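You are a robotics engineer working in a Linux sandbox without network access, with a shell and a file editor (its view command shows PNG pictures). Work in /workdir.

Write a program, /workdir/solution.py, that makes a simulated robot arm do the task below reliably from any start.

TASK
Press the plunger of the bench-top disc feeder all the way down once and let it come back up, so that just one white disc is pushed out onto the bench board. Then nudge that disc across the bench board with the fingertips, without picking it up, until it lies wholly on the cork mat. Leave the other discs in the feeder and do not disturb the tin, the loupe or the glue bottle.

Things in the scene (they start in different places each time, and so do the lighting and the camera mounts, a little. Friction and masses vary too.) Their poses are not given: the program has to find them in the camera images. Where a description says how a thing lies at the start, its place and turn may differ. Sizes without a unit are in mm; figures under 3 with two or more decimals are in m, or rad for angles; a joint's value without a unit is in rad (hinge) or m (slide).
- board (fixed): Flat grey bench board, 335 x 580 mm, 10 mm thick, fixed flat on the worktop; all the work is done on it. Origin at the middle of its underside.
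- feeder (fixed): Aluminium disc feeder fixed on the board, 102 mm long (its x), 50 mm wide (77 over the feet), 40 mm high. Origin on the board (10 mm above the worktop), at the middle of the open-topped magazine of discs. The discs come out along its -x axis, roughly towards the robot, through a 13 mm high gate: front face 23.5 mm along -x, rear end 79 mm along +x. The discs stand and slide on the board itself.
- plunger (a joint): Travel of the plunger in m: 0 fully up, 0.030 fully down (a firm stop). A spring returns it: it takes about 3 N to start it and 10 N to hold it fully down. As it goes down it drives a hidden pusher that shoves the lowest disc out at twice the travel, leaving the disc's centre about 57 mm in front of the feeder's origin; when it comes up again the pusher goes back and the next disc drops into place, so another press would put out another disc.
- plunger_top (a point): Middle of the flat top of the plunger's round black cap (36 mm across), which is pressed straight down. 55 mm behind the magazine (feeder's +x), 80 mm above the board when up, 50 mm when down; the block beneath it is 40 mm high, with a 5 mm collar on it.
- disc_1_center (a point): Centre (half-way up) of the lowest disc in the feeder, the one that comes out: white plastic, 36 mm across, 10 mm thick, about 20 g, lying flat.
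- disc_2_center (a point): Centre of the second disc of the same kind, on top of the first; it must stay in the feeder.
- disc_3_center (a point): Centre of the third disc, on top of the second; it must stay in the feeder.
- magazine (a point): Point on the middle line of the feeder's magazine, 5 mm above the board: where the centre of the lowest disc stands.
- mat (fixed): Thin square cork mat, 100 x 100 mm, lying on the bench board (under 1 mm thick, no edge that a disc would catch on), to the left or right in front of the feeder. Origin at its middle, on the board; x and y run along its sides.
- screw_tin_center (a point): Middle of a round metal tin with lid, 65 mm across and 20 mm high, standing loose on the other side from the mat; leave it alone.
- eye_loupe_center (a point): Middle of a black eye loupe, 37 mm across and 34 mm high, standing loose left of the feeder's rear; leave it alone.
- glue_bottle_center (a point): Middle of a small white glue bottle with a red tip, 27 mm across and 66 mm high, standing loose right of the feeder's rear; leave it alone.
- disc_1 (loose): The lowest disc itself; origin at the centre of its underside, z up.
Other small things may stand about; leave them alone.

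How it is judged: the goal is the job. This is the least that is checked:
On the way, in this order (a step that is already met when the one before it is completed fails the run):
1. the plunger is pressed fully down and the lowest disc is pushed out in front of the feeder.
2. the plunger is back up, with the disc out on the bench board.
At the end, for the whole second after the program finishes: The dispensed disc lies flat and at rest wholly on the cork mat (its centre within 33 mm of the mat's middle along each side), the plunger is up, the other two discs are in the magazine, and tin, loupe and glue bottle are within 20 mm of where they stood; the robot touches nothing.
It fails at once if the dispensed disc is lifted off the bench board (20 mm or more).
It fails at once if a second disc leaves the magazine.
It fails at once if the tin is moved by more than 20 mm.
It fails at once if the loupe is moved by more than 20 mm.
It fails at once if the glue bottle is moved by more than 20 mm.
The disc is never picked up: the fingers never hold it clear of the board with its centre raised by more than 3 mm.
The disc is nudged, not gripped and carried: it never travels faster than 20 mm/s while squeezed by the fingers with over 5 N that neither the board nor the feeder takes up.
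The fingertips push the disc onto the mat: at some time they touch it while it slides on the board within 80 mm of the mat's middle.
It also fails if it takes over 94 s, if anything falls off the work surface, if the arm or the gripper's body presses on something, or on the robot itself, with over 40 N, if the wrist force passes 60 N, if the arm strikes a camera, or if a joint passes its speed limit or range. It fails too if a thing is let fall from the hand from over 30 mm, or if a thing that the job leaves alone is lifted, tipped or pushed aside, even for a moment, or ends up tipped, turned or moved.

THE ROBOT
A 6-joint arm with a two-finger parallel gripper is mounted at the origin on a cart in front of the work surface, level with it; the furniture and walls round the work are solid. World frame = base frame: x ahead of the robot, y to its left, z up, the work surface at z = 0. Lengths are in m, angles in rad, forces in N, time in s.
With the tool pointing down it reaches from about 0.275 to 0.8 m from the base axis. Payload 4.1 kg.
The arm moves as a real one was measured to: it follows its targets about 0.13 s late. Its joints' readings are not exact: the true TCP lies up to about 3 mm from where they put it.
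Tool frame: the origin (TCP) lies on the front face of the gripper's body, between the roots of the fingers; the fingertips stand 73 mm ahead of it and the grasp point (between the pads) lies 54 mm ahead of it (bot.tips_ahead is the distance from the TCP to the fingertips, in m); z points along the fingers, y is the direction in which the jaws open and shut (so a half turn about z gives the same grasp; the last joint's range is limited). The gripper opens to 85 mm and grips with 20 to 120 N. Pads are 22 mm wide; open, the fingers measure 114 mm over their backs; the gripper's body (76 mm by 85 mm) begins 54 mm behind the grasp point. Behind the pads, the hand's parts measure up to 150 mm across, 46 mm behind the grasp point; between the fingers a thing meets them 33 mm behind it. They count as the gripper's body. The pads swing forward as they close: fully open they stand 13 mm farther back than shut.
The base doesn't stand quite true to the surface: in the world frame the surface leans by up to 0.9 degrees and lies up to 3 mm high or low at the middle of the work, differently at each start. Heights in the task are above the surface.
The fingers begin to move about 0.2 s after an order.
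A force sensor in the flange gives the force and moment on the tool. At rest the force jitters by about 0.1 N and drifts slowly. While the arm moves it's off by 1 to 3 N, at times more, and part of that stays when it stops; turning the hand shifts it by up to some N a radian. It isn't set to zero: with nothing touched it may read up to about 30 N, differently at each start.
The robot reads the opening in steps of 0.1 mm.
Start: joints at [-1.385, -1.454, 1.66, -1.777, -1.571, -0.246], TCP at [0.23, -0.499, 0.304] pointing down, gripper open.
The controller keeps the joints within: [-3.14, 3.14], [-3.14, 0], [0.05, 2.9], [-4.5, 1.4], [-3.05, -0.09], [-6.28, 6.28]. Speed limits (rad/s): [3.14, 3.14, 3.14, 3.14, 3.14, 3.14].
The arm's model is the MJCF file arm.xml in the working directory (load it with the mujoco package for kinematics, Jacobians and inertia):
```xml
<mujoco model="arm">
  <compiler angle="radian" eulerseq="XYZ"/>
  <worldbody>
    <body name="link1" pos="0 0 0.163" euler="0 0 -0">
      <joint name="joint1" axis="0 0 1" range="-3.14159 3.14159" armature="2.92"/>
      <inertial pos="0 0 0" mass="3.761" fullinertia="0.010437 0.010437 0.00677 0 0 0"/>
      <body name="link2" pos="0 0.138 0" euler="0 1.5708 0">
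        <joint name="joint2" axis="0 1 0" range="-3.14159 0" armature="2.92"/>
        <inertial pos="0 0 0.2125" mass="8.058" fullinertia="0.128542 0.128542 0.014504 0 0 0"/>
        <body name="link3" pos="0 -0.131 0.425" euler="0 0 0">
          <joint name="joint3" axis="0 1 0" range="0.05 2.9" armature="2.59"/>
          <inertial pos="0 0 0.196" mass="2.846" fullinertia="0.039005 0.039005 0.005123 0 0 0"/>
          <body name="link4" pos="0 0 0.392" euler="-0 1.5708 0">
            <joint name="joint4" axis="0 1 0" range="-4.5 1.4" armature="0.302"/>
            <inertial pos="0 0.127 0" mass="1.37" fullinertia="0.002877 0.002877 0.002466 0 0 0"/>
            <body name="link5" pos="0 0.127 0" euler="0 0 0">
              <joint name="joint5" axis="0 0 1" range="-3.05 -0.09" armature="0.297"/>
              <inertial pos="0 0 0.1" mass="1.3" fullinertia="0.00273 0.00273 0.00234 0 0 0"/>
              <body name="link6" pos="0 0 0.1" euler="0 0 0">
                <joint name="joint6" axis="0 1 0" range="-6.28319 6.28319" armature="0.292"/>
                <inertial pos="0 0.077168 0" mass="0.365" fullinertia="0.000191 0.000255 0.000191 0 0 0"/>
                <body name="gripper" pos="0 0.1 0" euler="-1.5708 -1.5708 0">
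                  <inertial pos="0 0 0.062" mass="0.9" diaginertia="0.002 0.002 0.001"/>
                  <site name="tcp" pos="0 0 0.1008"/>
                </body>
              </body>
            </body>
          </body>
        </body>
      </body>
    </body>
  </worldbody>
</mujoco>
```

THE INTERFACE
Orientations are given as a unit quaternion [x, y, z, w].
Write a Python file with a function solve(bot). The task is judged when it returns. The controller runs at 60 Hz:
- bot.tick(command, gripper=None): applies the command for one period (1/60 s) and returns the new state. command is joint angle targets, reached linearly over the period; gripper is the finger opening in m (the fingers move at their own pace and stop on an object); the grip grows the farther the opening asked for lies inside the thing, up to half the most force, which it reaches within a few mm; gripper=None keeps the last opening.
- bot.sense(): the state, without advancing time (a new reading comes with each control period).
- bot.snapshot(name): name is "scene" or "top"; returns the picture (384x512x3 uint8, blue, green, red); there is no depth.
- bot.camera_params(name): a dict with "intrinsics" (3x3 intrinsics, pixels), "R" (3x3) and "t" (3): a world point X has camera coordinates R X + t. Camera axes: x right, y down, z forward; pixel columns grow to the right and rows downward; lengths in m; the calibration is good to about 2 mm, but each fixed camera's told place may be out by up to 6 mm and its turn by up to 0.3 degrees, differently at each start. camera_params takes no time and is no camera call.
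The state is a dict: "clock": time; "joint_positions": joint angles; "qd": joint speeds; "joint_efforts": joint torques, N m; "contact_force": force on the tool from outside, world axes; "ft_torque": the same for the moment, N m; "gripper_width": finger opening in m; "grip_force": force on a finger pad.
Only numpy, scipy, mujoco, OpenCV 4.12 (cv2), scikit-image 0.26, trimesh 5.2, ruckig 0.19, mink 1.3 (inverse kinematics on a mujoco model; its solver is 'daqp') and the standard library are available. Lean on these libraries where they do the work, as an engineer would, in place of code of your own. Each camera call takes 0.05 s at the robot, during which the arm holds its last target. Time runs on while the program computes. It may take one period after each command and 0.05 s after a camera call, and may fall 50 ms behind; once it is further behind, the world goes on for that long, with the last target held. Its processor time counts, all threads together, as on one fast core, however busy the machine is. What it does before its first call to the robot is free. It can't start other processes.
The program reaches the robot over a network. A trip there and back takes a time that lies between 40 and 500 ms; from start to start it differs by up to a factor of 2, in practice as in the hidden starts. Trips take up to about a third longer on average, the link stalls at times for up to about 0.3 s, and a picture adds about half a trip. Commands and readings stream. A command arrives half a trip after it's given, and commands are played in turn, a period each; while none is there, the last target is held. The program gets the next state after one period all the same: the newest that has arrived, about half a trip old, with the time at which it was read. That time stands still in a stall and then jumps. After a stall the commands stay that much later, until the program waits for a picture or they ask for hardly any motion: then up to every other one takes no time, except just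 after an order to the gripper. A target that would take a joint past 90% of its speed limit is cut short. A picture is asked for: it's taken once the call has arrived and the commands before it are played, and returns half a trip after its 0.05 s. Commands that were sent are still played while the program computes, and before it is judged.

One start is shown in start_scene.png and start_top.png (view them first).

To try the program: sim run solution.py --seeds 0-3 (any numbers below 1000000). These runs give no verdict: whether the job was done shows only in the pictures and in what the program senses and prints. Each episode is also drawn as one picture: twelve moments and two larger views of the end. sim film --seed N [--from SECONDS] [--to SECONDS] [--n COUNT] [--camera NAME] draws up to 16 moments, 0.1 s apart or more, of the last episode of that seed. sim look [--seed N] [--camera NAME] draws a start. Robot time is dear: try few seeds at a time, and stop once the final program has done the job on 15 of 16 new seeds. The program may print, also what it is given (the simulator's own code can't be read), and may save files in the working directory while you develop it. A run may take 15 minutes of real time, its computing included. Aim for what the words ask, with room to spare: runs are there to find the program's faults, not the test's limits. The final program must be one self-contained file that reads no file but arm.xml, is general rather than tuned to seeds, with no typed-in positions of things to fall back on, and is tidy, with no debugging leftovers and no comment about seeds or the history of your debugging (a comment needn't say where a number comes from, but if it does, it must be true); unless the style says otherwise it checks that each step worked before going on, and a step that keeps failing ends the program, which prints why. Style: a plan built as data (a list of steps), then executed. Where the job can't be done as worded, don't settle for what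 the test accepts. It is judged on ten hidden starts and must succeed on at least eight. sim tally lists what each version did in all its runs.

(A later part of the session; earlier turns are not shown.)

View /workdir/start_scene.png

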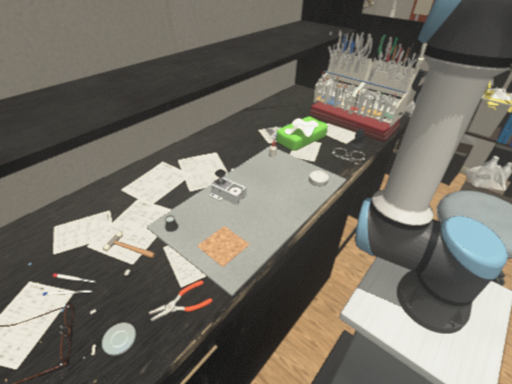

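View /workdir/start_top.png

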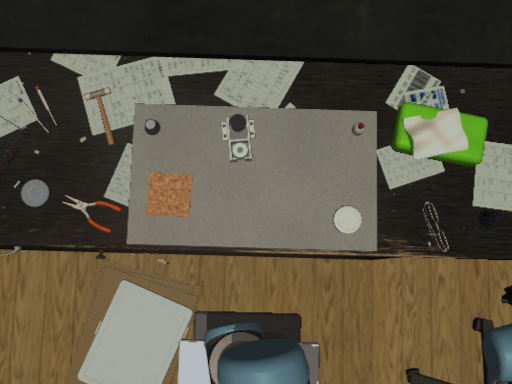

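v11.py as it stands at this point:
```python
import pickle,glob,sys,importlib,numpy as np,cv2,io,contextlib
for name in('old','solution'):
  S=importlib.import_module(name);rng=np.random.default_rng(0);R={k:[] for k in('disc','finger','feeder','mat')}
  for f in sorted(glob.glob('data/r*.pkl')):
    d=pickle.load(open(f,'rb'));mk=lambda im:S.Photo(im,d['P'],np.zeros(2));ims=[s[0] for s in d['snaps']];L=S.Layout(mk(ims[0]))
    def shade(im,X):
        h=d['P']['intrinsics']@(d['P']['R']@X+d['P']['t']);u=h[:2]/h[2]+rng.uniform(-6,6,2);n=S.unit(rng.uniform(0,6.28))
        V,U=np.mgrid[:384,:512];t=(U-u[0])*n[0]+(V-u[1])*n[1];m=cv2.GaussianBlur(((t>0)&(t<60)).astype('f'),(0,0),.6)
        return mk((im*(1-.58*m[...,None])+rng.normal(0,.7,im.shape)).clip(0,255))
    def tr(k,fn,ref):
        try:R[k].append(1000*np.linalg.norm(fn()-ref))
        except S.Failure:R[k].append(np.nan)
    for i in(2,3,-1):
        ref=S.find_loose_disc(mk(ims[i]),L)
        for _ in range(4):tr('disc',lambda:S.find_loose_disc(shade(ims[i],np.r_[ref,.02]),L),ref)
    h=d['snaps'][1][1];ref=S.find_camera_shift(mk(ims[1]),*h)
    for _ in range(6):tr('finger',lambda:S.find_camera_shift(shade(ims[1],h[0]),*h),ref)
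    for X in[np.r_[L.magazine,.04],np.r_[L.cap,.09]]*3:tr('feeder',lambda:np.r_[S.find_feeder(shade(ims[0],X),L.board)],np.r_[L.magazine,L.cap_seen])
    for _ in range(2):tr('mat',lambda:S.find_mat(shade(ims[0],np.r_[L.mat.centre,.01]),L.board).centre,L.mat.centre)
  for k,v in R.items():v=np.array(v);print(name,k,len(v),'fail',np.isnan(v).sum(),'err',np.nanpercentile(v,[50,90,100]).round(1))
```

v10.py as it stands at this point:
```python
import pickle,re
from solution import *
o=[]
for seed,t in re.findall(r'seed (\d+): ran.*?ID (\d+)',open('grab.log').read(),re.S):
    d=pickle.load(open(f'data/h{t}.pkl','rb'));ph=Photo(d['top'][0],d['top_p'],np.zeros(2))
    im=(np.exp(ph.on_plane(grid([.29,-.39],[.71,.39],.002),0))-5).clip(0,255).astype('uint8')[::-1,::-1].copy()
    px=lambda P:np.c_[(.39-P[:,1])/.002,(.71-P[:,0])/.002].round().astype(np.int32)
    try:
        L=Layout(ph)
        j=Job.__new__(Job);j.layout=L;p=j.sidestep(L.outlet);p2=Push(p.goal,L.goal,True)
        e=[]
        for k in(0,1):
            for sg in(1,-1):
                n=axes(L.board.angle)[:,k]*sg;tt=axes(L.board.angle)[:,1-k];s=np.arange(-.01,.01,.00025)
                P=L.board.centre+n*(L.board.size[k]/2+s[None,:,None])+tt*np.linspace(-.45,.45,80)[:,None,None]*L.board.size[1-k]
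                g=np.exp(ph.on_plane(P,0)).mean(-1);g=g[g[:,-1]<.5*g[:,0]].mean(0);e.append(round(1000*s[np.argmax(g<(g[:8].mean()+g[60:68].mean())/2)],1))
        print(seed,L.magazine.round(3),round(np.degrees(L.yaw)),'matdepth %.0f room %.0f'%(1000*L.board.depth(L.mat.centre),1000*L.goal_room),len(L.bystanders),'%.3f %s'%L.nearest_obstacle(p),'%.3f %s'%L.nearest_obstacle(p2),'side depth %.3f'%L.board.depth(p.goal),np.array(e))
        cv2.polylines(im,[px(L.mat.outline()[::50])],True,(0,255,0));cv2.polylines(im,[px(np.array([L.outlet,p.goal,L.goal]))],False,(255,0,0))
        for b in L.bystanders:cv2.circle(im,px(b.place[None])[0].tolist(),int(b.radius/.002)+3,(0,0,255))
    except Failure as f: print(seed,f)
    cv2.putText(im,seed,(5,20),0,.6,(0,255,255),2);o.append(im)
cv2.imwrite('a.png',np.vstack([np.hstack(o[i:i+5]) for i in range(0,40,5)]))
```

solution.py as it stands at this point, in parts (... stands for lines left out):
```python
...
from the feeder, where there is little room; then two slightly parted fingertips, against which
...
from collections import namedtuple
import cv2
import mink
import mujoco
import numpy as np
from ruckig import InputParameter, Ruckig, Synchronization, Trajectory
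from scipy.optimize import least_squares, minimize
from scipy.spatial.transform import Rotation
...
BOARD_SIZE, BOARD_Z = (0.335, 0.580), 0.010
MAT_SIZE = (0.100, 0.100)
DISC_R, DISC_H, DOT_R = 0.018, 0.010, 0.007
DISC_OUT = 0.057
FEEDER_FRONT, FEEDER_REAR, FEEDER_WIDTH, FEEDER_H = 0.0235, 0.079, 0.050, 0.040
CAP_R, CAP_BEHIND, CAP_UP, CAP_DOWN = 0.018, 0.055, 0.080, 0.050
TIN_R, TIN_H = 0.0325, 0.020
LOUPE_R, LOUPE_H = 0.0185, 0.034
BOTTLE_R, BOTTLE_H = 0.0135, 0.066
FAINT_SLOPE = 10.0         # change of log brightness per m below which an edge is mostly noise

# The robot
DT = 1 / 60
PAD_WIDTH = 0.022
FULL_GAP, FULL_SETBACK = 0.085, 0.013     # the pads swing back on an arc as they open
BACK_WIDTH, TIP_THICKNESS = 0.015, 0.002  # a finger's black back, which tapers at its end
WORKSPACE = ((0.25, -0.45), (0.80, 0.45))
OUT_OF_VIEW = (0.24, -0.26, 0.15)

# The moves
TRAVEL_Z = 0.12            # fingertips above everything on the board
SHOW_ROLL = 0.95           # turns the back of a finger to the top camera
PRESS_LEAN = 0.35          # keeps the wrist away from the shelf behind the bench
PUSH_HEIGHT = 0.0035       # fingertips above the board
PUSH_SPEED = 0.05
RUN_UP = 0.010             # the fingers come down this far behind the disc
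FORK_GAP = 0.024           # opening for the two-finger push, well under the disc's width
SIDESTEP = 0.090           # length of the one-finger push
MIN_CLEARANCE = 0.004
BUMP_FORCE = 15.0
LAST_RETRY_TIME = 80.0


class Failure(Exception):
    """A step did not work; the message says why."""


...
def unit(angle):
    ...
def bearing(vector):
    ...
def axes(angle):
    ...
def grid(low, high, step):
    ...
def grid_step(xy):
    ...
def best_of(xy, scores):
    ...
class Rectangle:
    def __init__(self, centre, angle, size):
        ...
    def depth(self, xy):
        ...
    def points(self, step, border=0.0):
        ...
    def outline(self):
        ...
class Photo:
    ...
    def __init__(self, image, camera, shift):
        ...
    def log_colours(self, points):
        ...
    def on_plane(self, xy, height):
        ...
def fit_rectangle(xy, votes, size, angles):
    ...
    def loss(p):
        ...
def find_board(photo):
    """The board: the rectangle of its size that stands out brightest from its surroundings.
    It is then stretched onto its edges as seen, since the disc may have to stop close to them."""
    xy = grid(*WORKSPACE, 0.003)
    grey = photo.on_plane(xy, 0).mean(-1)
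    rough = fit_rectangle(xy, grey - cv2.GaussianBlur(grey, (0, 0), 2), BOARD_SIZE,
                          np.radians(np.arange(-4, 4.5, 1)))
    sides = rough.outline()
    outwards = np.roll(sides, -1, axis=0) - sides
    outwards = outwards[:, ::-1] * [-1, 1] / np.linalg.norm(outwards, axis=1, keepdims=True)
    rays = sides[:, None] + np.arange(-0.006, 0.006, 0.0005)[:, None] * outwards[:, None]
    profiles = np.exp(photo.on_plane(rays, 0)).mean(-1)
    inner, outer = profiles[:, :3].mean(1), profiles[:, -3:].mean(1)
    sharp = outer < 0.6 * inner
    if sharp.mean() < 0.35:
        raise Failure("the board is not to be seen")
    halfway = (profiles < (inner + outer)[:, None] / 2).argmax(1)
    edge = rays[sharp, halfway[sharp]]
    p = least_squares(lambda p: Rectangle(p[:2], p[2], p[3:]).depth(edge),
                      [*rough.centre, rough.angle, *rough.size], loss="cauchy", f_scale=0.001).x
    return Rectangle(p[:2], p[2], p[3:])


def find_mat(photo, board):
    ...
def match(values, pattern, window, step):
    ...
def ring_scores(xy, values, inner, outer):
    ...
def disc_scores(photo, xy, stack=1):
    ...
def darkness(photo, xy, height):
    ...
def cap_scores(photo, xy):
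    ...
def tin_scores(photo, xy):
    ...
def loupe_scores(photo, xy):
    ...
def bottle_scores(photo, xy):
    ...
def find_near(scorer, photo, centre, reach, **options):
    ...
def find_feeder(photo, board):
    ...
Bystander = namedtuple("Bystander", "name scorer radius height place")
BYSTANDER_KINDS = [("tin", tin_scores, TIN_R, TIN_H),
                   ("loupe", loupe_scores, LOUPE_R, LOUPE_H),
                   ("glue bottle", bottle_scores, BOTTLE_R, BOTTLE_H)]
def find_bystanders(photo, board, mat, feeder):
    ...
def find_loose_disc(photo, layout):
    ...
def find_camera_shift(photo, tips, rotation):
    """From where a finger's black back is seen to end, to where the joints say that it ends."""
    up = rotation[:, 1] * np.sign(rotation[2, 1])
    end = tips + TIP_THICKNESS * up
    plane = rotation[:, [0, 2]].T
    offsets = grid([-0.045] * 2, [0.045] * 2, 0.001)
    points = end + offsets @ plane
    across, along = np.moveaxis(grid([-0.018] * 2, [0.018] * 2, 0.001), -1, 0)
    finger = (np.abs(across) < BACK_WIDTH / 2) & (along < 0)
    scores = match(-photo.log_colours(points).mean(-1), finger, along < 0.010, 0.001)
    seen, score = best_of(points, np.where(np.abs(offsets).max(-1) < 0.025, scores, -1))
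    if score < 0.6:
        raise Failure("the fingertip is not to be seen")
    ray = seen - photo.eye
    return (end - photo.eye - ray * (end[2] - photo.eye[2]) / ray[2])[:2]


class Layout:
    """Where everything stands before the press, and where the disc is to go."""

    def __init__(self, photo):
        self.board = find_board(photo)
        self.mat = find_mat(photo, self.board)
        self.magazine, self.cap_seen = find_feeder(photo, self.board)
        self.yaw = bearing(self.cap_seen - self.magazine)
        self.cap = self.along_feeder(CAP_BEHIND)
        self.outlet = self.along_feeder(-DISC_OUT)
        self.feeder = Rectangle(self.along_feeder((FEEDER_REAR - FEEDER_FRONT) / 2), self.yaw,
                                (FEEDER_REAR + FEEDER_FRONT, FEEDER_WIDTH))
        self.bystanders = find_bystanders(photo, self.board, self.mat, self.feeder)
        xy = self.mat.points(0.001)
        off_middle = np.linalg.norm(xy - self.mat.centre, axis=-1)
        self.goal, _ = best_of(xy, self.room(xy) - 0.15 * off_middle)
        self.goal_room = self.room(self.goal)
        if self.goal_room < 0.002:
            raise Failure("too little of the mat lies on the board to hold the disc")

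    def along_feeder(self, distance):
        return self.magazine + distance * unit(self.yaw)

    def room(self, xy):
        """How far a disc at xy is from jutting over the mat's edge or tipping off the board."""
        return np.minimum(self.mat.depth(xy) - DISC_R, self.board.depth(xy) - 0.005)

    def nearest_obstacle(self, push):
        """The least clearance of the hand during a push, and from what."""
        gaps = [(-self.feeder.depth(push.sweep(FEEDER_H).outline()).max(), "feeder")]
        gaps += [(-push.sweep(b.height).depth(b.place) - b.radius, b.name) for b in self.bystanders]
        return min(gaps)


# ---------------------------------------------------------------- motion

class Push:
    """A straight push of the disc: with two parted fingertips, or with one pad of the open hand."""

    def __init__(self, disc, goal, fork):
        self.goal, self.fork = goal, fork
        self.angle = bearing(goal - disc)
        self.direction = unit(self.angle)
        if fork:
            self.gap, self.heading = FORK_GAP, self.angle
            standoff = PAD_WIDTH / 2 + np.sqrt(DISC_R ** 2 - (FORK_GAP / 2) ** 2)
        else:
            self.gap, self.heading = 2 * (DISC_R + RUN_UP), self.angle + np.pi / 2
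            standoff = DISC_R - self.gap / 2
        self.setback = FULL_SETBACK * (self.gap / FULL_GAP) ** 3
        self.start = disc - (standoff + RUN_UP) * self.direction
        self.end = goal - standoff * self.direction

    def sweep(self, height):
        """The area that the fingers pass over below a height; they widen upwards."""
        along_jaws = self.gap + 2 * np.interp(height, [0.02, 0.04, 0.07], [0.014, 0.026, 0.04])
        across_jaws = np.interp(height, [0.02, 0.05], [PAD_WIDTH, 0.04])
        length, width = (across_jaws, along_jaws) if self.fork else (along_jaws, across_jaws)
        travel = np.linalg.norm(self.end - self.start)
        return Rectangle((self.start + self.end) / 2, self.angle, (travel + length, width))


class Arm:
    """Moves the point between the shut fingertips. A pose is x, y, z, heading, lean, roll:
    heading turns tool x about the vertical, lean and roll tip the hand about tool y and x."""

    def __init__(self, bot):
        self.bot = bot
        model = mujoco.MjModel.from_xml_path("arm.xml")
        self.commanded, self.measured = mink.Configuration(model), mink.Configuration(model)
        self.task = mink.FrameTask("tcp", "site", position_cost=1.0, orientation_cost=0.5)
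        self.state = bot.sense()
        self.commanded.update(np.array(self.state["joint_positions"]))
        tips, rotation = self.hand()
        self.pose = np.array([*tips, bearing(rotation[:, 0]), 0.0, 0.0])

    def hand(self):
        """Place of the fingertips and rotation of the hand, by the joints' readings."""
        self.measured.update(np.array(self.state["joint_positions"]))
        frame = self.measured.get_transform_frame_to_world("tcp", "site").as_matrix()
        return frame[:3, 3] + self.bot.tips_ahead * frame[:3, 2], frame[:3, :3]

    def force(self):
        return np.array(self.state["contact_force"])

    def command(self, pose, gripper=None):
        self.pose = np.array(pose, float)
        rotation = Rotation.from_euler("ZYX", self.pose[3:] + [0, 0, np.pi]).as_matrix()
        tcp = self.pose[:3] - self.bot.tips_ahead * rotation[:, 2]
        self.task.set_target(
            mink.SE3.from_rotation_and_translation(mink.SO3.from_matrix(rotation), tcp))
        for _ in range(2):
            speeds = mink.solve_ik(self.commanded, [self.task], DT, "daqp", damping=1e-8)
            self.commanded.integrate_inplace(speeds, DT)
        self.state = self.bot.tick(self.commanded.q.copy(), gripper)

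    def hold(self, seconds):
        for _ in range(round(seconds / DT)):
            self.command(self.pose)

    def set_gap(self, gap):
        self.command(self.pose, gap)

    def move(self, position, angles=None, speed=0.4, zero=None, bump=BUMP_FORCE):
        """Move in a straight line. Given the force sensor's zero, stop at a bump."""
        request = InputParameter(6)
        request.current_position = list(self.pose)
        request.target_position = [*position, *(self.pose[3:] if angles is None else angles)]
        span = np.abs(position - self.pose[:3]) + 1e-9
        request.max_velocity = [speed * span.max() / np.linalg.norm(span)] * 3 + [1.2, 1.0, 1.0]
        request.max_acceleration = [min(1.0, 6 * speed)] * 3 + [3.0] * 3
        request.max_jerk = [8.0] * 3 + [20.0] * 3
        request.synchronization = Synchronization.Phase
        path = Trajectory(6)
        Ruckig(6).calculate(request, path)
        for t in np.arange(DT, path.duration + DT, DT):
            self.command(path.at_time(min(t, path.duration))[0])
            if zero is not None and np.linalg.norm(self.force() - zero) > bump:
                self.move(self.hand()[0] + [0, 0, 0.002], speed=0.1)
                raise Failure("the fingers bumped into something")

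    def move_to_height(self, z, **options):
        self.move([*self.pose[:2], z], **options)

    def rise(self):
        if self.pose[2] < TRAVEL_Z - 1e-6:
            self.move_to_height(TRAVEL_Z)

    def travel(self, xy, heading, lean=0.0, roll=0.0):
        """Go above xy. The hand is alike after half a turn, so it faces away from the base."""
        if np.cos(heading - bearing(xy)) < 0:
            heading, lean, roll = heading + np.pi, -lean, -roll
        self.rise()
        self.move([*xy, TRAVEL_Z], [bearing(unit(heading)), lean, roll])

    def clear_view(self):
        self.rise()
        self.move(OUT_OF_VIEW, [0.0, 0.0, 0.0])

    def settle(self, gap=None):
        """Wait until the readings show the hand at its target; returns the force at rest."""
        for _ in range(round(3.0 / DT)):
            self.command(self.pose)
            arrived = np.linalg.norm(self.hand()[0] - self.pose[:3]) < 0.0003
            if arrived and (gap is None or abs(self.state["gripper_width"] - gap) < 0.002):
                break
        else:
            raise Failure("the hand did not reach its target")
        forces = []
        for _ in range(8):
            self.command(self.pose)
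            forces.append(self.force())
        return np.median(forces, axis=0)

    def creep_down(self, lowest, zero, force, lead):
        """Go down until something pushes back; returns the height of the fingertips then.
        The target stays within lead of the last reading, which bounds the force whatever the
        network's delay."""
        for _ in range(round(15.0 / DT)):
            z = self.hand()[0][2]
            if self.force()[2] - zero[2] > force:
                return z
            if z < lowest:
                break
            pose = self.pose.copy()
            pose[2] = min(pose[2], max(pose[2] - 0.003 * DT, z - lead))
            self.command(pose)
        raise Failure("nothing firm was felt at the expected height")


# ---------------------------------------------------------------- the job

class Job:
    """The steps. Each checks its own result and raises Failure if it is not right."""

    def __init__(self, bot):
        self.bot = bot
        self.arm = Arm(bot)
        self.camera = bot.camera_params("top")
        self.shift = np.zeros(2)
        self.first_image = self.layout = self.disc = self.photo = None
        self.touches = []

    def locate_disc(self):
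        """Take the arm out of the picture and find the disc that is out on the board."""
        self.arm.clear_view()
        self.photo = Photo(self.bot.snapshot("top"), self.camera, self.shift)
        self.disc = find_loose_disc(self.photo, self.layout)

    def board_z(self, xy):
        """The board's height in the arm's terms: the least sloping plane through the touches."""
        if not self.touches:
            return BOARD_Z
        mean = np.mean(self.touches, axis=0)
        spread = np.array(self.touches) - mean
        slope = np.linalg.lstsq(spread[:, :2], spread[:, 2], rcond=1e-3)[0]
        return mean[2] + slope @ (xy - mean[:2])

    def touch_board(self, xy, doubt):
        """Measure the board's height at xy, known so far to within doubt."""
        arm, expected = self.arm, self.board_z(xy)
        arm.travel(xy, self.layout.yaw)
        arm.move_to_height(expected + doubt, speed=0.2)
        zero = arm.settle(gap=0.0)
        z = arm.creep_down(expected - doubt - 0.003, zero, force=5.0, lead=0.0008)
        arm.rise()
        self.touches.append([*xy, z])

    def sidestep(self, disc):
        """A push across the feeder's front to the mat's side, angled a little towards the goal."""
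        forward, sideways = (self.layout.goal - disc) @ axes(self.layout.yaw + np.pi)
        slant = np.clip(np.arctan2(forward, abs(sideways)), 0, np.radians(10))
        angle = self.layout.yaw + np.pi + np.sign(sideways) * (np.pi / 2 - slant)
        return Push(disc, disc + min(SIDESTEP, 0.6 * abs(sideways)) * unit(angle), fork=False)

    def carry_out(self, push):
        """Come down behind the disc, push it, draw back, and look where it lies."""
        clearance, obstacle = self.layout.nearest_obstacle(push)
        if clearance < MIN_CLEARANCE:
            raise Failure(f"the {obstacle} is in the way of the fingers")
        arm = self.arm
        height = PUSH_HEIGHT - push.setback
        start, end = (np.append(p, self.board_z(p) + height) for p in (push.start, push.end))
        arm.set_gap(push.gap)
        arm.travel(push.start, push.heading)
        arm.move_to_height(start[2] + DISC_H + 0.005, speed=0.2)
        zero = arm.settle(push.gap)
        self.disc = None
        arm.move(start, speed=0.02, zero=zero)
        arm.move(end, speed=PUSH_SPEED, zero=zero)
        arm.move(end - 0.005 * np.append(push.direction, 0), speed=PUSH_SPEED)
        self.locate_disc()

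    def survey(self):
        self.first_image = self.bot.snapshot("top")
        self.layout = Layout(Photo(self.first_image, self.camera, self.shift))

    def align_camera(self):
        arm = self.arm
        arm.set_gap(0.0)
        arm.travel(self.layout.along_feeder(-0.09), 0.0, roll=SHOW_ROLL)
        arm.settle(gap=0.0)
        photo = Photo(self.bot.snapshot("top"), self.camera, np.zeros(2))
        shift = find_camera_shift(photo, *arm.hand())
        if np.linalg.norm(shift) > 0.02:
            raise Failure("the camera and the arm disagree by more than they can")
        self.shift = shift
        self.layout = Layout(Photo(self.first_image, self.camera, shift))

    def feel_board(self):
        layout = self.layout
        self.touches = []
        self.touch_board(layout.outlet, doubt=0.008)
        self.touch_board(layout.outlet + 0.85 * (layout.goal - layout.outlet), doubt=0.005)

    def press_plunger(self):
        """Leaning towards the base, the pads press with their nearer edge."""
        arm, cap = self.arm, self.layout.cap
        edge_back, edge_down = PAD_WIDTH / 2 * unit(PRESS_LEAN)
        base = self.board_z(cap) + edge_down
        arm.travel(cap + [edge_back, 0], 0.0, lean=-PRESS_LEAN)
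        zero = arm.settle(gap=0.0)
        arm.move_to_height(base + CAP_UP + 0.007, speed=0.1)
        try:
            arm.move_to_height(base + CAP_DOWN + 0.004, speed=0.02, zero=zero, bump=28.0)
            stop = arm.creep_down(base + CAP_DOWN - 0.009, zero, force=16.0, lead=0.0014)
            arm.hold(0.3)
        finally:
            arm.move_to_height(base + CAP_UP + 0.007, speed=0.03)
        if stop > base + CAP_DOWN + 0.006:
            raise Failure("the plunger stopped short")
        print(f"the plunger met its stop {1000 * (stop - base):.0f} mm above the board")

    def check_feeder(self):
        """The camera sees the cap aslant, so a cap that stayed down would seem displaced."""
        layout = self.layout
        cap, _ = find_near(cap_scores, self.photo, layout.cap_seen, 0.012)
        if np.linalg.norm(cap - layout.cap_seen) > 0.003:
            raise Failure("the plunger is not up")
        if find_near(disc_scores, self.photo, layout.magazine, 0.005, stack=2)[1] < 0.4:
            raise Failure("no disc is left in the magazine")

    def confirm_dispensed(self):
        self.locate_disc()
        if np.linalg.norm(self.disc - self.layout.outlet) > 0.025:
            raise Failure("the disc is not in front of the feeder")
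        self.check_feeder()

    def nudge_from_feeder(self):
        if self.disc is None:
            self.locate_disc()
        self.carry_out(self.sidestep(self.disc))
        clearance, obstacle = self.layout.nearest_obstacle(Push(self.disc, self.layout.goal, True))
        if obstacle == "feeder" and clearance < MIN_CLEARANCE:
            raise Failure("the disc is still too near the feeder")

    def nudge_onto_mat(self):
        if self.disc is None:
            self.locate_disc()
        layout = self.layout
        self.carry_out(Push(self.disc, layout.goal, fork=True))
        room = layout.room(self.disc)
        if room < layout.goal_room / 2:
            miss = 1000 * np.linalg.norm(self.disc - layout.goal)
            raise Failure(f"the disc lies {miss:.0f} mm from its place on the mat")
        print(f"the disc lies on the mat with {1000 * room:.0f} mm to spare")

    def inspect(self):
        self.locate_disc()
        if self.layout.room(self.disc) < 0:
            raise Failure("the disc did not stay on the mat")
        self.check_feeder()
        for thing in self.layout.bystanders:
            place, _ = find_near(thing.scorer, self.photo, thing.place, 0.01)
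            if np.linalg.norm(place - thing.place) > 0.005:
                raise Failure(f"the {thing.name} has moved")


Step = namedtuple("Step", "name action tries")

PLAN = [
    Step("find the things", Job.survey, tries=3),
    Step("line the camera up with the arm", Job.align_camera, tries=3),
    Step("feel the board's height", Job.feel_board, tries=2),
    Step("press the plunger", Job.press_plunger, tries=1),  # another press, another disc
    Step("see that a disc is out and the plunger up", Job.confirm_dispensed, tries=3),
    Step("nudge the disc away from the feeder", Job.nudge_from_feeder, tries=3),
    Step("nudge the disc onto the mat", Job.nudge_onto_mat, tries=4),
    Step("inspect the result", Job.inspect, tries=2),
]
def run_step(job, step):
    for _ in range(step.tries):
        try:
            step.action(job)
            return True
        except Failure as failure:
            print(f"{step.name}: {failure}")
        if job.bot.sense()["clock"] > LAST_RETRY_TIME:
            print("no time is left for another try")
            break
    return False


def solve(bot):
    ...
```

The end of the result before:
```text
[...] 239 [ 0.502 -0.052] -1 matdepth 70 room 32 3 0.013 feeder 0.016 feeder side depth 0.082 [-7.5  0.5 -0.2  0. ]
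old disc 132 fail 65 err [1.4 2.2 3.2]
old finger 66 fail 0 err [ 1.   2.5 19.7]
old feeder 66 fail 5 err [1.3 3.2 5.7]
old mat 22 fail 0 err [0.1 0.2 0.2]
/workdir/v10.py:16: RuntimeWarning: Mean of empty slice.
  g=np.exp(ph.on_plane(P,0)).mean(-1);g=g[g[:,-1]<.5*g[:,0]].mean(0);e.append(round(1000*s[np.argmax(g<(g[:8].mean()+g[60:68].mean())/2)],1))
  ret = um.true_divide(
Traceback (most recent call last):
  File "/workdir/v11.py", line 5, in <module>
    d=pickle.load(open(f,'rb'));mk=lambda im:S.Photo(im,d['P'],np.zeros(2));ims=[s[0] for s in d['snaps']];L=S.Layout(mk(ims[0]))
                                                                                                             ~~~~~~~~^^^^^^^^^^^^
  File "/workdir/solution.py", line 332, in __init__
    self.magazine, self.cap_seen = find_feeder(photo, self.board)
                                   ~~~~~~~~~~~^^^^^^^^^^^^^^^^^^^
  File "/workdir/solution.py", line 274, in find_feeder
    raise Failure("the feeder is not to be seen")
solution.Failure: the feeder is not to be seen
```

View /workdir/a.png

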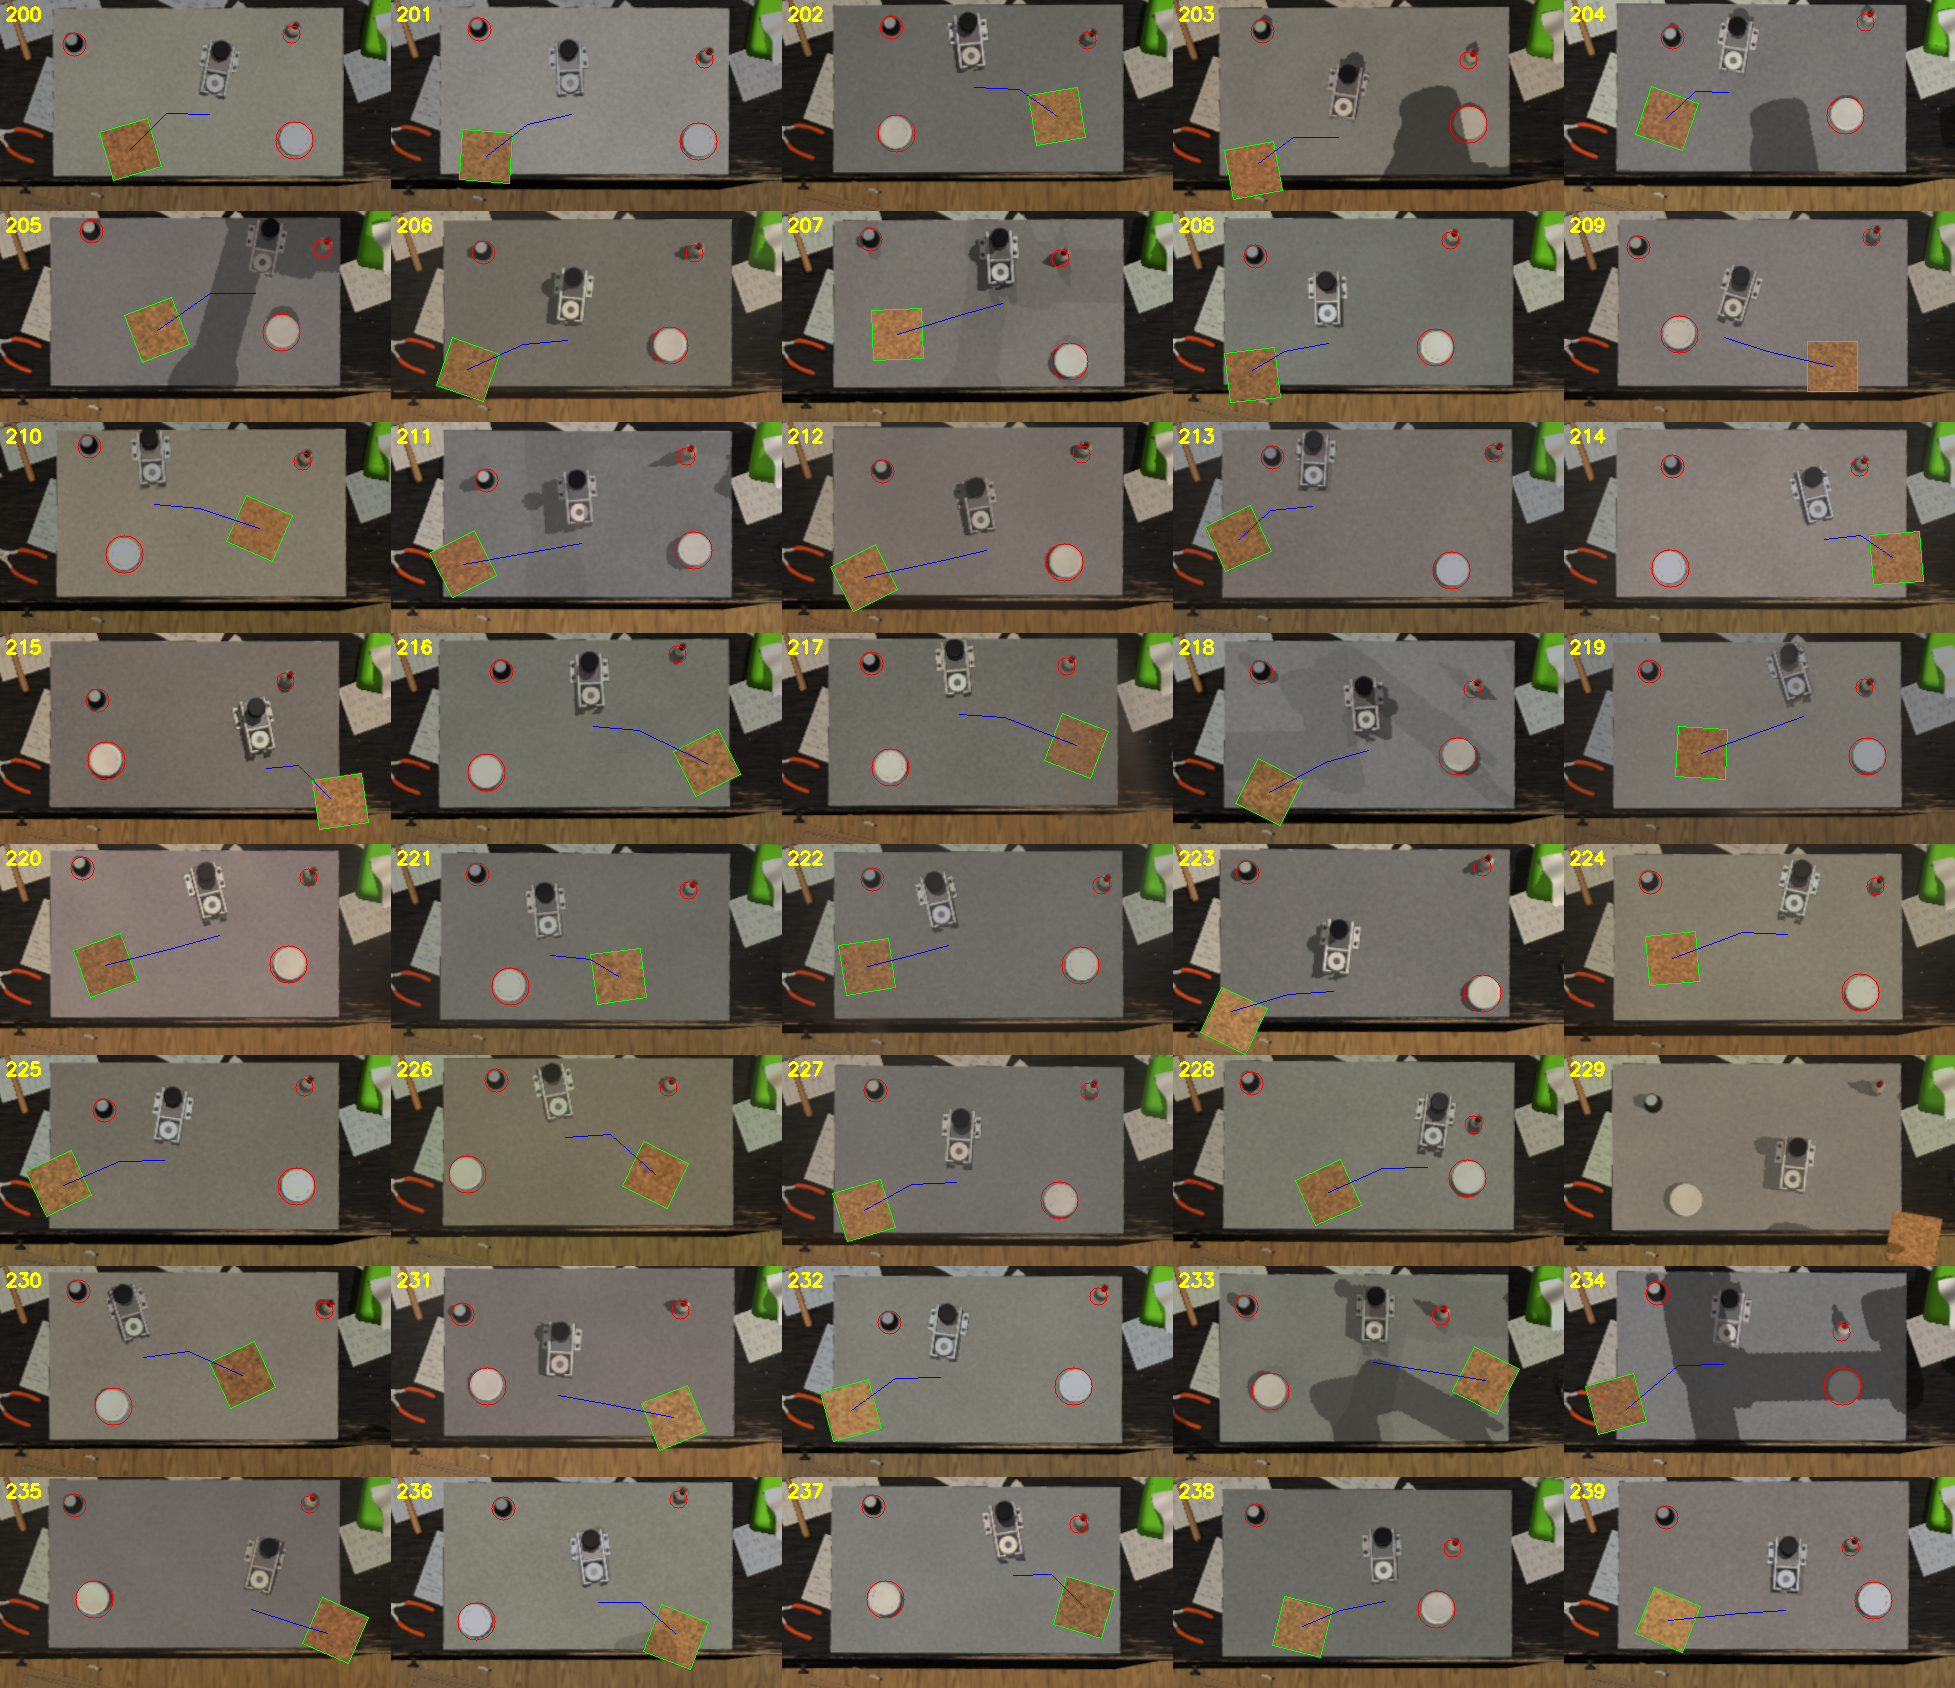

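```bash
cd /workdir; python - <<'E'
s=open('solution.py').read()
def rep(a,b):
    global s
    assert s.count(a)==1,a
    s=s.replace(a,b)
rep("    grey = photo.on_plane(xy, 0).mean(-1)\n    rough","    grey = np.exp(photo.on_plane(xy, 0)).mean(-1)\n    rough")
rep("if sharp.mean() < 0.35:","if sharp.reshape(4, -1).mean(1).min() < 0.1:")
rep("    return Rectangle(p[:2], p[2], p[3:])\n",'''    if np.abs(p[3:] - BOARD_SIZE).max() > 0.008:
        raise Failure("what was taken for the board has the wrong size")
    return Rectangle(p[:2], p[2], p[3:])
''')
open('solution.py','w').write(s)
E
cat > v12.py <<'E'
import pickle,glob,time
from solution import *
np.set_printoptions(suppress=True,linewidth=150)
R=[]
for f in sorted(glob.glob('data/[ghr]*.pkl')):
    d=pickle.load(open(f,'rb'));ph=Photo(d['top'][0],d['top_p'],np.zeros(2)) if 'top' in d else Photo(d['snaps'][0][0],d['P'],np.zeros(2))
    t=time.process_time()
    try:
        b=find_board(ph);m=find_mat(ph,b);mg,cap=find_feeder(ph,b);L=Layout(ph)
        R.append([*b.centre*1000,*b.size*1000,find_near(disc_scores,ph,mg,.001,stack=3)[1],find_near(cap_scores,ph,cap,.001)[1],*[find_near(x.scorer,ph,x.place,.003)[1] for x in L.bystanders],time.process_time()-t]);assert len(R[-1])==10
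    except Failure as e:print(f,e,b.centre,b.size,b.depth(m.centre))
print(np.percentile(R,[0,5,50,100],axis=0).round(2),len(R))
E
python v12.py; python v10.py | awk '{print $1,$(NF-4),$(NF-3),$(NF-2),$(NF-1),$NF}' | paste - - - -; sed -i "s/in('old','solution')/in('solution',)/" v11.py; python v11.py
```

```text
data/h1799218173649644617.pkl too little of the mat lies on the board to hold the disc [0.52736544 0.00576445] [0.33382376 0.5793331 ] -0.02367751446611055
[[518.93 -11.47 332.14 576.79   0.74   0.6    0.66   0.48   0.87   0.61]
 [523.98  -5.4  332.7  577.49   0.85   0.7    0.79   0.52   0.88   0.62]
 [529.5    0.36 334.24 579.81   0.89   0.87   0.9    0.57   0.9    0.65]
 [538.86   9.13 336.54 582.96   0.93   0.94   0.95   0.72   0.95   0.8 ]] 60
200 0.124 [0. 0. 0. 0.]	201 0. 0.3 -0.2 0. ]	202 [-0.2 0. -0.2 0. ]	203 [-0.2 0. 0. 0. ]
204 0.157 [0. 0. 0. 0.]	205 0.151 [0. 0. 0. 0.]	206 [ 0. -0.2 0.3 -0.2]	207 0. 0. -0.2 0. ]
208 0.067 [0. 0. 0. 0.]	209 [-0.2 -0.2 -0.2 0. ]	210 [-0.2 -0.2 0. 0. ]	211 [-0.2 -0.2 0. 0. ]
212 [0. 0.3 0.3 0. ]	213 [0. 0. 0.3 0. ]	214 0.092 [0. 0. 0. 0.]	215 0. 0. -0.2 0. ]
216 0. -0.2 0. 0. ]	217 0. -0.2 -0.2 0. ]	218 0.092 [-0.2 0. -0.2 -0.2]	219 [-0.2 -0.2 0. 0. ]
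220 0.139 [0. 0. 0. 0.]	221 0. -0.2 0. 0. ]	222 0. -0.2 0. 0. ]	223 0.046 [0. 0. 0. 0.]
224 0. 0. -0.5 0. ]	225 0. -0.2 -0.5 0. ]	226 0. -0.2 -0.2 0. ]	227 0. 0.3 -0.2 0. ]
228 0. 0. -0.2 0. ]	229 board to hold the disc	230 0.159 [0. 0. 0. 0.]	231 0. -0.2 -0.2 0. ]
232 [-0.2 -0.2 0.3 0. ]	233 0.144 [0. 0. 0. 0.]	234 [-0.2 0. 0. 0. ]	235 0.050 [0. 0. 0. 0.]
236 0. 0. -0.2 0. ]	237 0. 0. -0.2 0. ]	238 0. -0.2 0. 0. ]	239 0.071 [0. 0. 0. 0.]
solution disc 132 fail 4 err [0.  1.4 2. ]
solution finger 66 fail 0 err [0.8 1.3 2. ]
solution feeder 66 fail 3 err [1.  1.5 2. ]
solution mat 22 fail 0 err [0.1 0.3 0.4]
```

```bash
cd /workdir; python - <<'E'
s=open('solution.py').read()
def rep(a,b):
    global s
    assert s.count(a)==1,a
    s=s.replace(a,b)
def between(a,b,new): rep(s[s.index(a):s.index(b)],new)
rep("OUT_OF_VIEW = (0.24, -0.26, 0.15)","OUT_OF_VIEW = [(0.24, -0.26, 0.15), (0.24, -0.46, 0.23)]  # two, so as to move the arm's shadow")
rep("RUN_UP = 0.010             # the fingers come down this far behind the disc","RUN_UPS = (0.010, 0.006)   # the fingers come down this far behind the disc, less if cramped")
rep("MIN_CLEARANCE = 0.004\n","MIN_CLEARANCE, GOOD_CLEARANCE = 0.002, 0.006\nEDGE_ALLOWANCE = 0.003     # the disc's centre stays at least this far inside the board's edge\n")
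rep("LAST_RETRY_TIME = 80.0","LAST_RETRY_TIME = 79.0")
rep("self.goal_room < 0.002","self.goal_room < 0.001")
rep("self.board.depth(xy) - 0.005)","self.board.depth(xy) - EDGE_ALLOWANCE)")
rep("        xy = self.mat.points(0.001)\n","        # Cork that overhangs the board bears no weight, so the goal may be off the mat's middle.\n        xy = self.mat.points(0.0005)\n")
rep("def __init__(self, disc, goal, fork):\n        self.goal, self.fork = goal, fork","def __init__(self, disc, goal, fork, run_up):\n        self.goal, self.fork = goal, fork")
s=s.replace("+ RUN_UP)","+ run_up)")
rep('''        return min(gaps)
''','''        return min(gaps)

    def plan_push(self, disc, goal, fork):
        """The push with the longest run-up that leaves good clearance, or else the shortest."""
        pushes = [Push(disc, goal, fork, run_up) for run_up in RUN_UPS]
        return next((p for p in pushes if self.nearest_obstacle(p)[0] > GOOD_CLEARANCE), pushes[-1])

    def sidestep(self, disc):
        """A push across the feeder's front to the mat's side, angled a little towards the goal."""
        forward, sideways = (self.goal - disc) @ axes(self.yaw + np.pi)
        slant = np.clip(np.arctan2(forward, abs(sideways)), 0, np.radians(10))
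        angle = self.yaw + np.pi + np.sign(sideways) * (np.pi / 2 - slant)
        goal = disc + min(SIDESTEP, 0.65 * abs(sideways)) * unit(angle)
        return self.plan_push(disc, goal, fork=False)

    def clear_of_feeder(self, disc):
        """Whether two fingers can get behind the disc and push it to the goal."""
        clearance, obstacle = self.nearest_obstacle(self.plan_push(disc, self.goal, fork=True))
        return obstacle != "feeder" or clearance > GOOD_CLEARANCE

    def well_placed(self, disc):
        wanted = min(self.goal_room / 2, self.goal_room - 0.002)
        return self.room(disc) > max(wanted, 0.0)
''')
between("    def sidestep(self, disc):\n        \"\"\"A push across the feeder's front to the mat's side, angled a little towards the goal.\"\"\"\n        forward, sideways = (self.layout","    def carry_out(","")
rep("speed=0.4, zero","speed=0.36, zero")
rep("[1.2, 1.0, 1.0]","[1.0] * 3")
rep("def clear_view(self):\n        self.rise()\n        self.move(OUT_OF_VIEW, [0.0, 0.0, 0.0])","def clear_view(self, variant):\n        self.rise()\n        self.move(OUT_OF_VIEW[variant], [0.0, 0.0, 0.0])")
rep('''        self.shift = np.zeros(2)
''','''        self.shift = np.zeros(2)  # correction of the camera's place
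        self.drift = np.zeros(2)  # from where a push should leave the disc to where it is seen
        self.variant = 0          # which of two poses pictures are taken in
''')
rep("self.arm.clear_view()","self.arm.clear_view(self.variant)")
rep("np.append(p, self.board_z(p) + height) for p in (push.start, push.end))","np.append(p - self.drift, self.board_z(p) + height)\n                      for p in (push.start, push.end))")
rep("arm.travel(push.start, push.heading)","arm.travel(start[:2], push.heading)")
rep('''speed=PUSH_SPEED)
        self.locate_disc()
''','''speed=PUSH_SPEED)
        self.locate_disc()
        miss = self.disc - push.goal
        if push.fork and np.linalg.norm(miss) < 0.007:
            self.drift += miss
''')
rep('''    def survey(self):
''','''    def known_disc(self):
        if self.disc is None:
            self.locate_disc()
        return self.disc

    def survey(self):
        if self.first_image is not None:
            self.arm.clear_view(self.variant)
''')
rep("arm.travel(self.layout.along_feeder(-0.09), 0.0, roll=SHOW_ROLL)","arm.travel(self.layout.along_feeder(-0.09) + [0, 0.03 * self.variant], 0.0, roll=SHOW_ROLL)")
between("    def nudge_from_feeder(","    def inspect(",'''    def nudge_from_feeder(self):
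        layout = self.layout
        if not layout.clear_of_feeder(self.known_disc()):
            self.carry_out(layout.sidestep(self.disc))
        if not layout.clear_of_feeder(self.disc):
            raise Failure("the disc is still too near the feeder")

    def approach_tight_goal(self):
        """With little room at the goal, stop short of it first, which measures the drift."""
        layout = self.layout
        way = layout.goal - self.known_disc()
        length = np.linalg.norm(way)
        if layout.goal_room > 0.018 or length < 0.025:
            return
        push = layout.plan_push(self.disc, layout.goal - 0.018 * way / length, fork=True)
        self.carry_out(push)
        if np.linalg.norm(self.disc - push.goal) > 0.007:
            raise Failure("the disc slipped from the fingertips")

    def nudge_onto_mat(self):
        layout = self.layout
        if not layout.well_placed(self.known_disc()):
            self.carry_out(layout.plan_push(self.disc, layout.goal, fork=True))
        if not layout.well_placed(self.disc):
            miss = 1000 * np.linalg.norm(self.disc - layout.goal)
            raise Failure(f"the disc lies {miss:.0f} mm from its place on the mat")
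        print(f"the disc lies {1000 * (layout.mat.depth(self.disc) - DISC_R):.1f} mm clear of the "
              f"mat's edge, its centre {1000 * layout.board.depth(self.disc):.1f} mm inside the board")

''')
rep('''    Step("nudge the disc onto''','''    Step("bring the disc near a tight goal", Job.approach_tight_goal, tries=2),
    Step("nudge the disc onto''')
rep('''{failure}")
''','''{failure}")
            job.variant = 1 - job.variant
''')
rep("the feeder\", Job.nudge_from_feeder","the feeder\", Job.nudge_from_feeder")
open('solution.py','w').write(s)
E
sed -i 's/j=Job.__new__(Job);j.layout=L;p=j.sidestep(L.outlet);p2=Push(p.goal,L.goal,True)/p=L.sidestep(L.outlet);p2=L.plan_push(p.goal,L.goal,True);assert not L.clear_of_feeder(L.outlet);print(L.clear_of_feeder(p.goal),end=" ")/' v10.py; python v10.py | grep -E "False|22[89]|215|204"
cat solution.py wrap.py > dev.py; sim run dev.py --seeds 103,228,229,234
```

```text
True 204 [0.583 0.051] -10 matdepth 101 room 32 3 0.010 feeder 0.010 feeder side depth 0.152 [0. 0. 0. 0.]
True 215 [ 0.494 -0.127] 15 matdepth -3 room 14 3 0.010 feeder 0.007 feeder side depth 0.075 [ 0.   0.  -0.2  0. ]
True 228 [ 0.543 -0.127] -7 matdepth 72 room 32 3 0.006 tin 0.021 feeder side depth 0.120 [ 0.   0.  -0.2  0. ]
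229 too little of the mat lies on the board to hold the disc
seed 103: ran (62.06 s, 0.28 s of it while the program computed)
  peaks (forces smoothed over 0.04 s; joint_speed as a share of its limit): {'wrist_N': 30.6, 'joint_speed': 0.38}
  printed:
      [3.5] align_camera shift [-2.6, -7.9] board [527.3, 4.0] mag [463.1, -118.9] yaw 14 goal [370.2, -274.9] room 6.7 nby 3
      [21.7] feel_board [[407.7, -132.4, 5.3], [375.8, -253.5, 4.9]]
    the plunger met its stop 49 mm above the board
      [33.5] confirm_dispensed
       push fork=0 clear 10 feeder err along/across -2.9 -0.4
      [41.6] nudge_from_feeder
       push fork=1 clear 15 feeder err along/across -2.4 -2.1
      [50.1] approach_tight_goal
       push fork=1 clear 53 feeder err along/across 0.1 -0.1
    the disc lies 6.8 mm clear of the mat's edge, its centre 9.7 mm inside the board
      [60.1] nudge_onto_mat
    done
seed 228: ran (49.0 s, 0.26 s of it while the program computed)
  peaks (forces smoothed over 0.04 s; joint_speed as a share of its limit): {'wrist_N': 28.15, 'joint_speed': 0.63}
  printed:
      [3.3] align_camera shift [-1.3, 3.5] board [529.1, 2.7] mag [542.1, -123.9] yaw -7 goal [434.0, 84.2] room 31.9 nby 3
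      [17.1] feel_board [[485.5, -116.7, 8.9], [441.7, 54.0, 10.1]]
    the plunger met its stop 48 mm above the board
      [28.7] confirm_dispensed
       push fork=0 clear 7 tin err along/across 1.1 -0.4
      [37.2] nudge_from_feeder
      [37.2] approach_tight_goal
       push fork=1 clear 22 feeder err along/across 1.3 -1.8
    the disc lies 30.1 mm clear of the mat's edge, its centre 73.5 mm inside the board
      [47.2] nudge_onto_mat
    done
seed 229: ran (5.97 s, 0.38 s of it while the program computed)
  peaks (forces smoothed over 0.04 s; joint_speed as a share of its limit): {'wrist_N': 1.34, 'joint_speed': 0.31}
  printed:
    find the things: too little of the mat lies on the board to hold the disc
    find the things: too little of the mat lies on the board to hold the disc
    find the things: too little of the mat lies on the board to hold the disc
    stopped: could not find the things
seed 234: ran (61.1 s, 0.27 s of it while the program computed)
  peaks (forces smoothed over 0.04 s; joint_speed as a share of its limit): {'wrist_N': 23.57, 'joint_speed': 0.56}
  printed:
      [4.0] align_camera shift [-5.6, 4.7] board [525.3, 0.8] mag [565.1, 67.9] yaw -7 goal [418.7, 272.1] room 16.2 nby 3
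      [17.2] feel_board [[508.6, 75.0, 11.9], [432.2, 242.6, 13.4]]
    the plunger met its stop 49 mm above the board
      [30.3] confirm_dispensed
       push fork=0 clear 11 feeder err along/across 0.1 -0.5
      [39.9] nudge_from_feeder
       push fork=1 clear 20 feeder err along/across 1.1 0.1
      [50.4] approach_tight_goal
       push fork=1 clear 105 feeder err along/across -0.5 -0.1
    the disc lies 15.8 mm clear of the mat's edge, its centre 19.7 mm inside the board
      [59.1] nudge_onto_mat
    done
seed 103 drawn, picture: /workdir/pics/film_75_103.png
seed 228 drawn, picture: /workdir/pics/film_75_228.png
seed 229 drawn, picture: /workdir/pics/film_75_229.png
seed 234 drawn, picture: /workdir/pics/film_75_234.png
4 run
```

View /workdir/pics/film_75_229.png

```bash
cd /workdir; cat > v13.py <<'E'
import pickle,glob
from solution import *
for f in sorted(glob.glob('data/r*.pkl'))[-4:]:
    d=pickle.load(open(f,'rb'))
    if d['shift'].any():continue
    ph=Photo(d['snaps'][0][0],d['P'],np.zeros(2));b=find_board(ph);m=find_mat(ph,b);xy=m.points(.0005)
    print(np.minimum(m.depth(xy)-.018,b.depth(xy)-.003).max(),m.centre,m.angle)
    a=(np.exp(ph.on_plane(m.centre+grid([-.1]*2,[.1]*2,.00025),0))-5).clip(0,255).astype('uint8')
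    for r in(b,m):cv2.polylines(a,[((r.outline()-m.centre+.1)[:,::-1]/.00025).astype(np.int32)],True,(0,255,0))
    cv2.imwrite('a.png',a)
E
python v13.py
```

View /workdir/a.png

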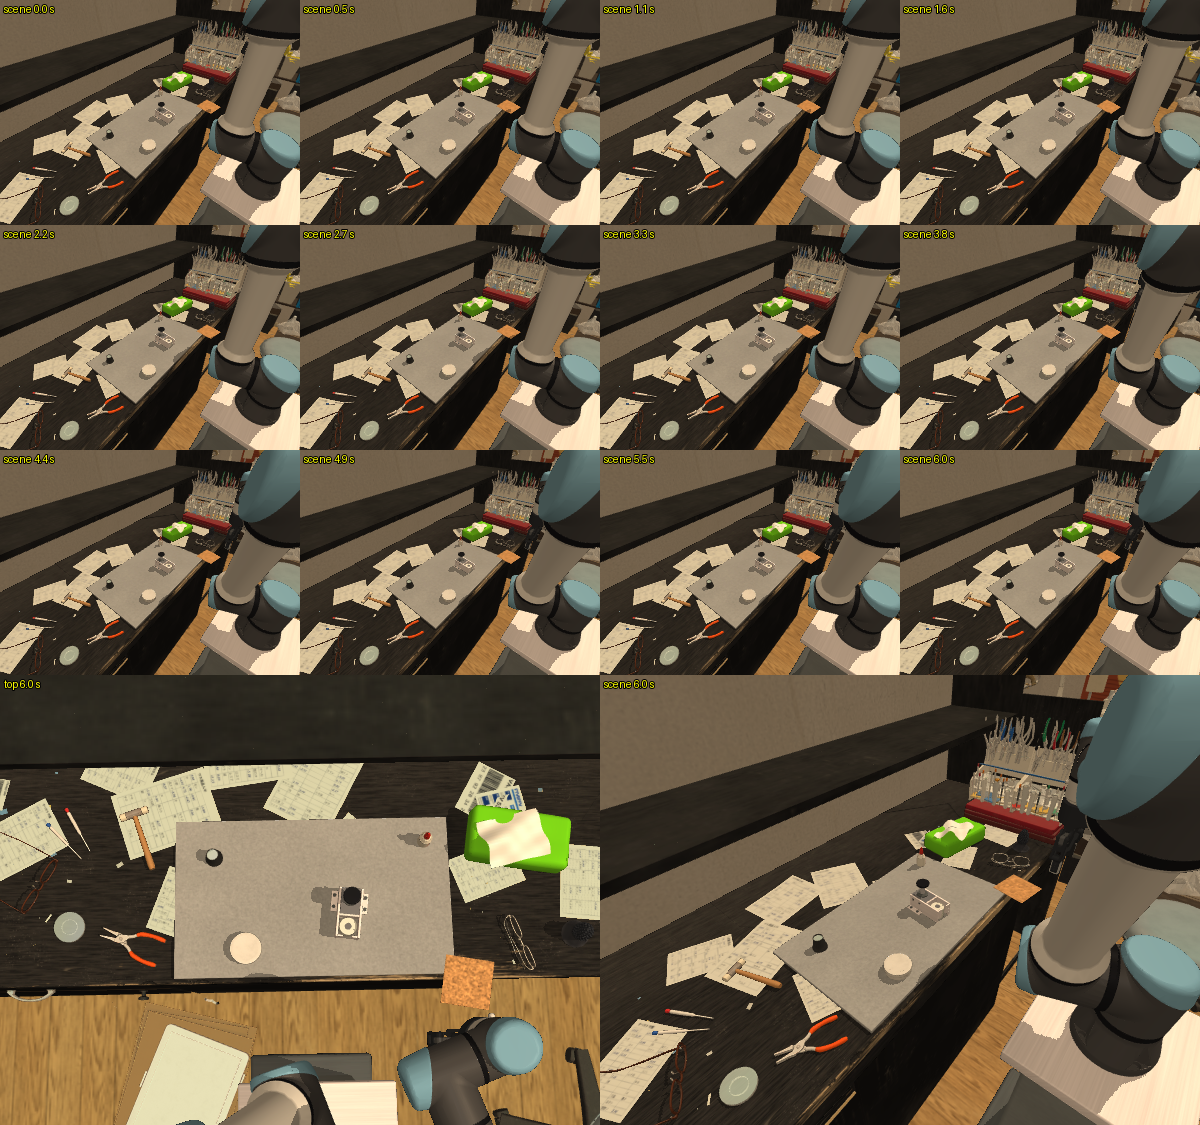

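```text
0.000510575291104997 [ 0.34190285 -0.30801982] -0.18030091799586978
```

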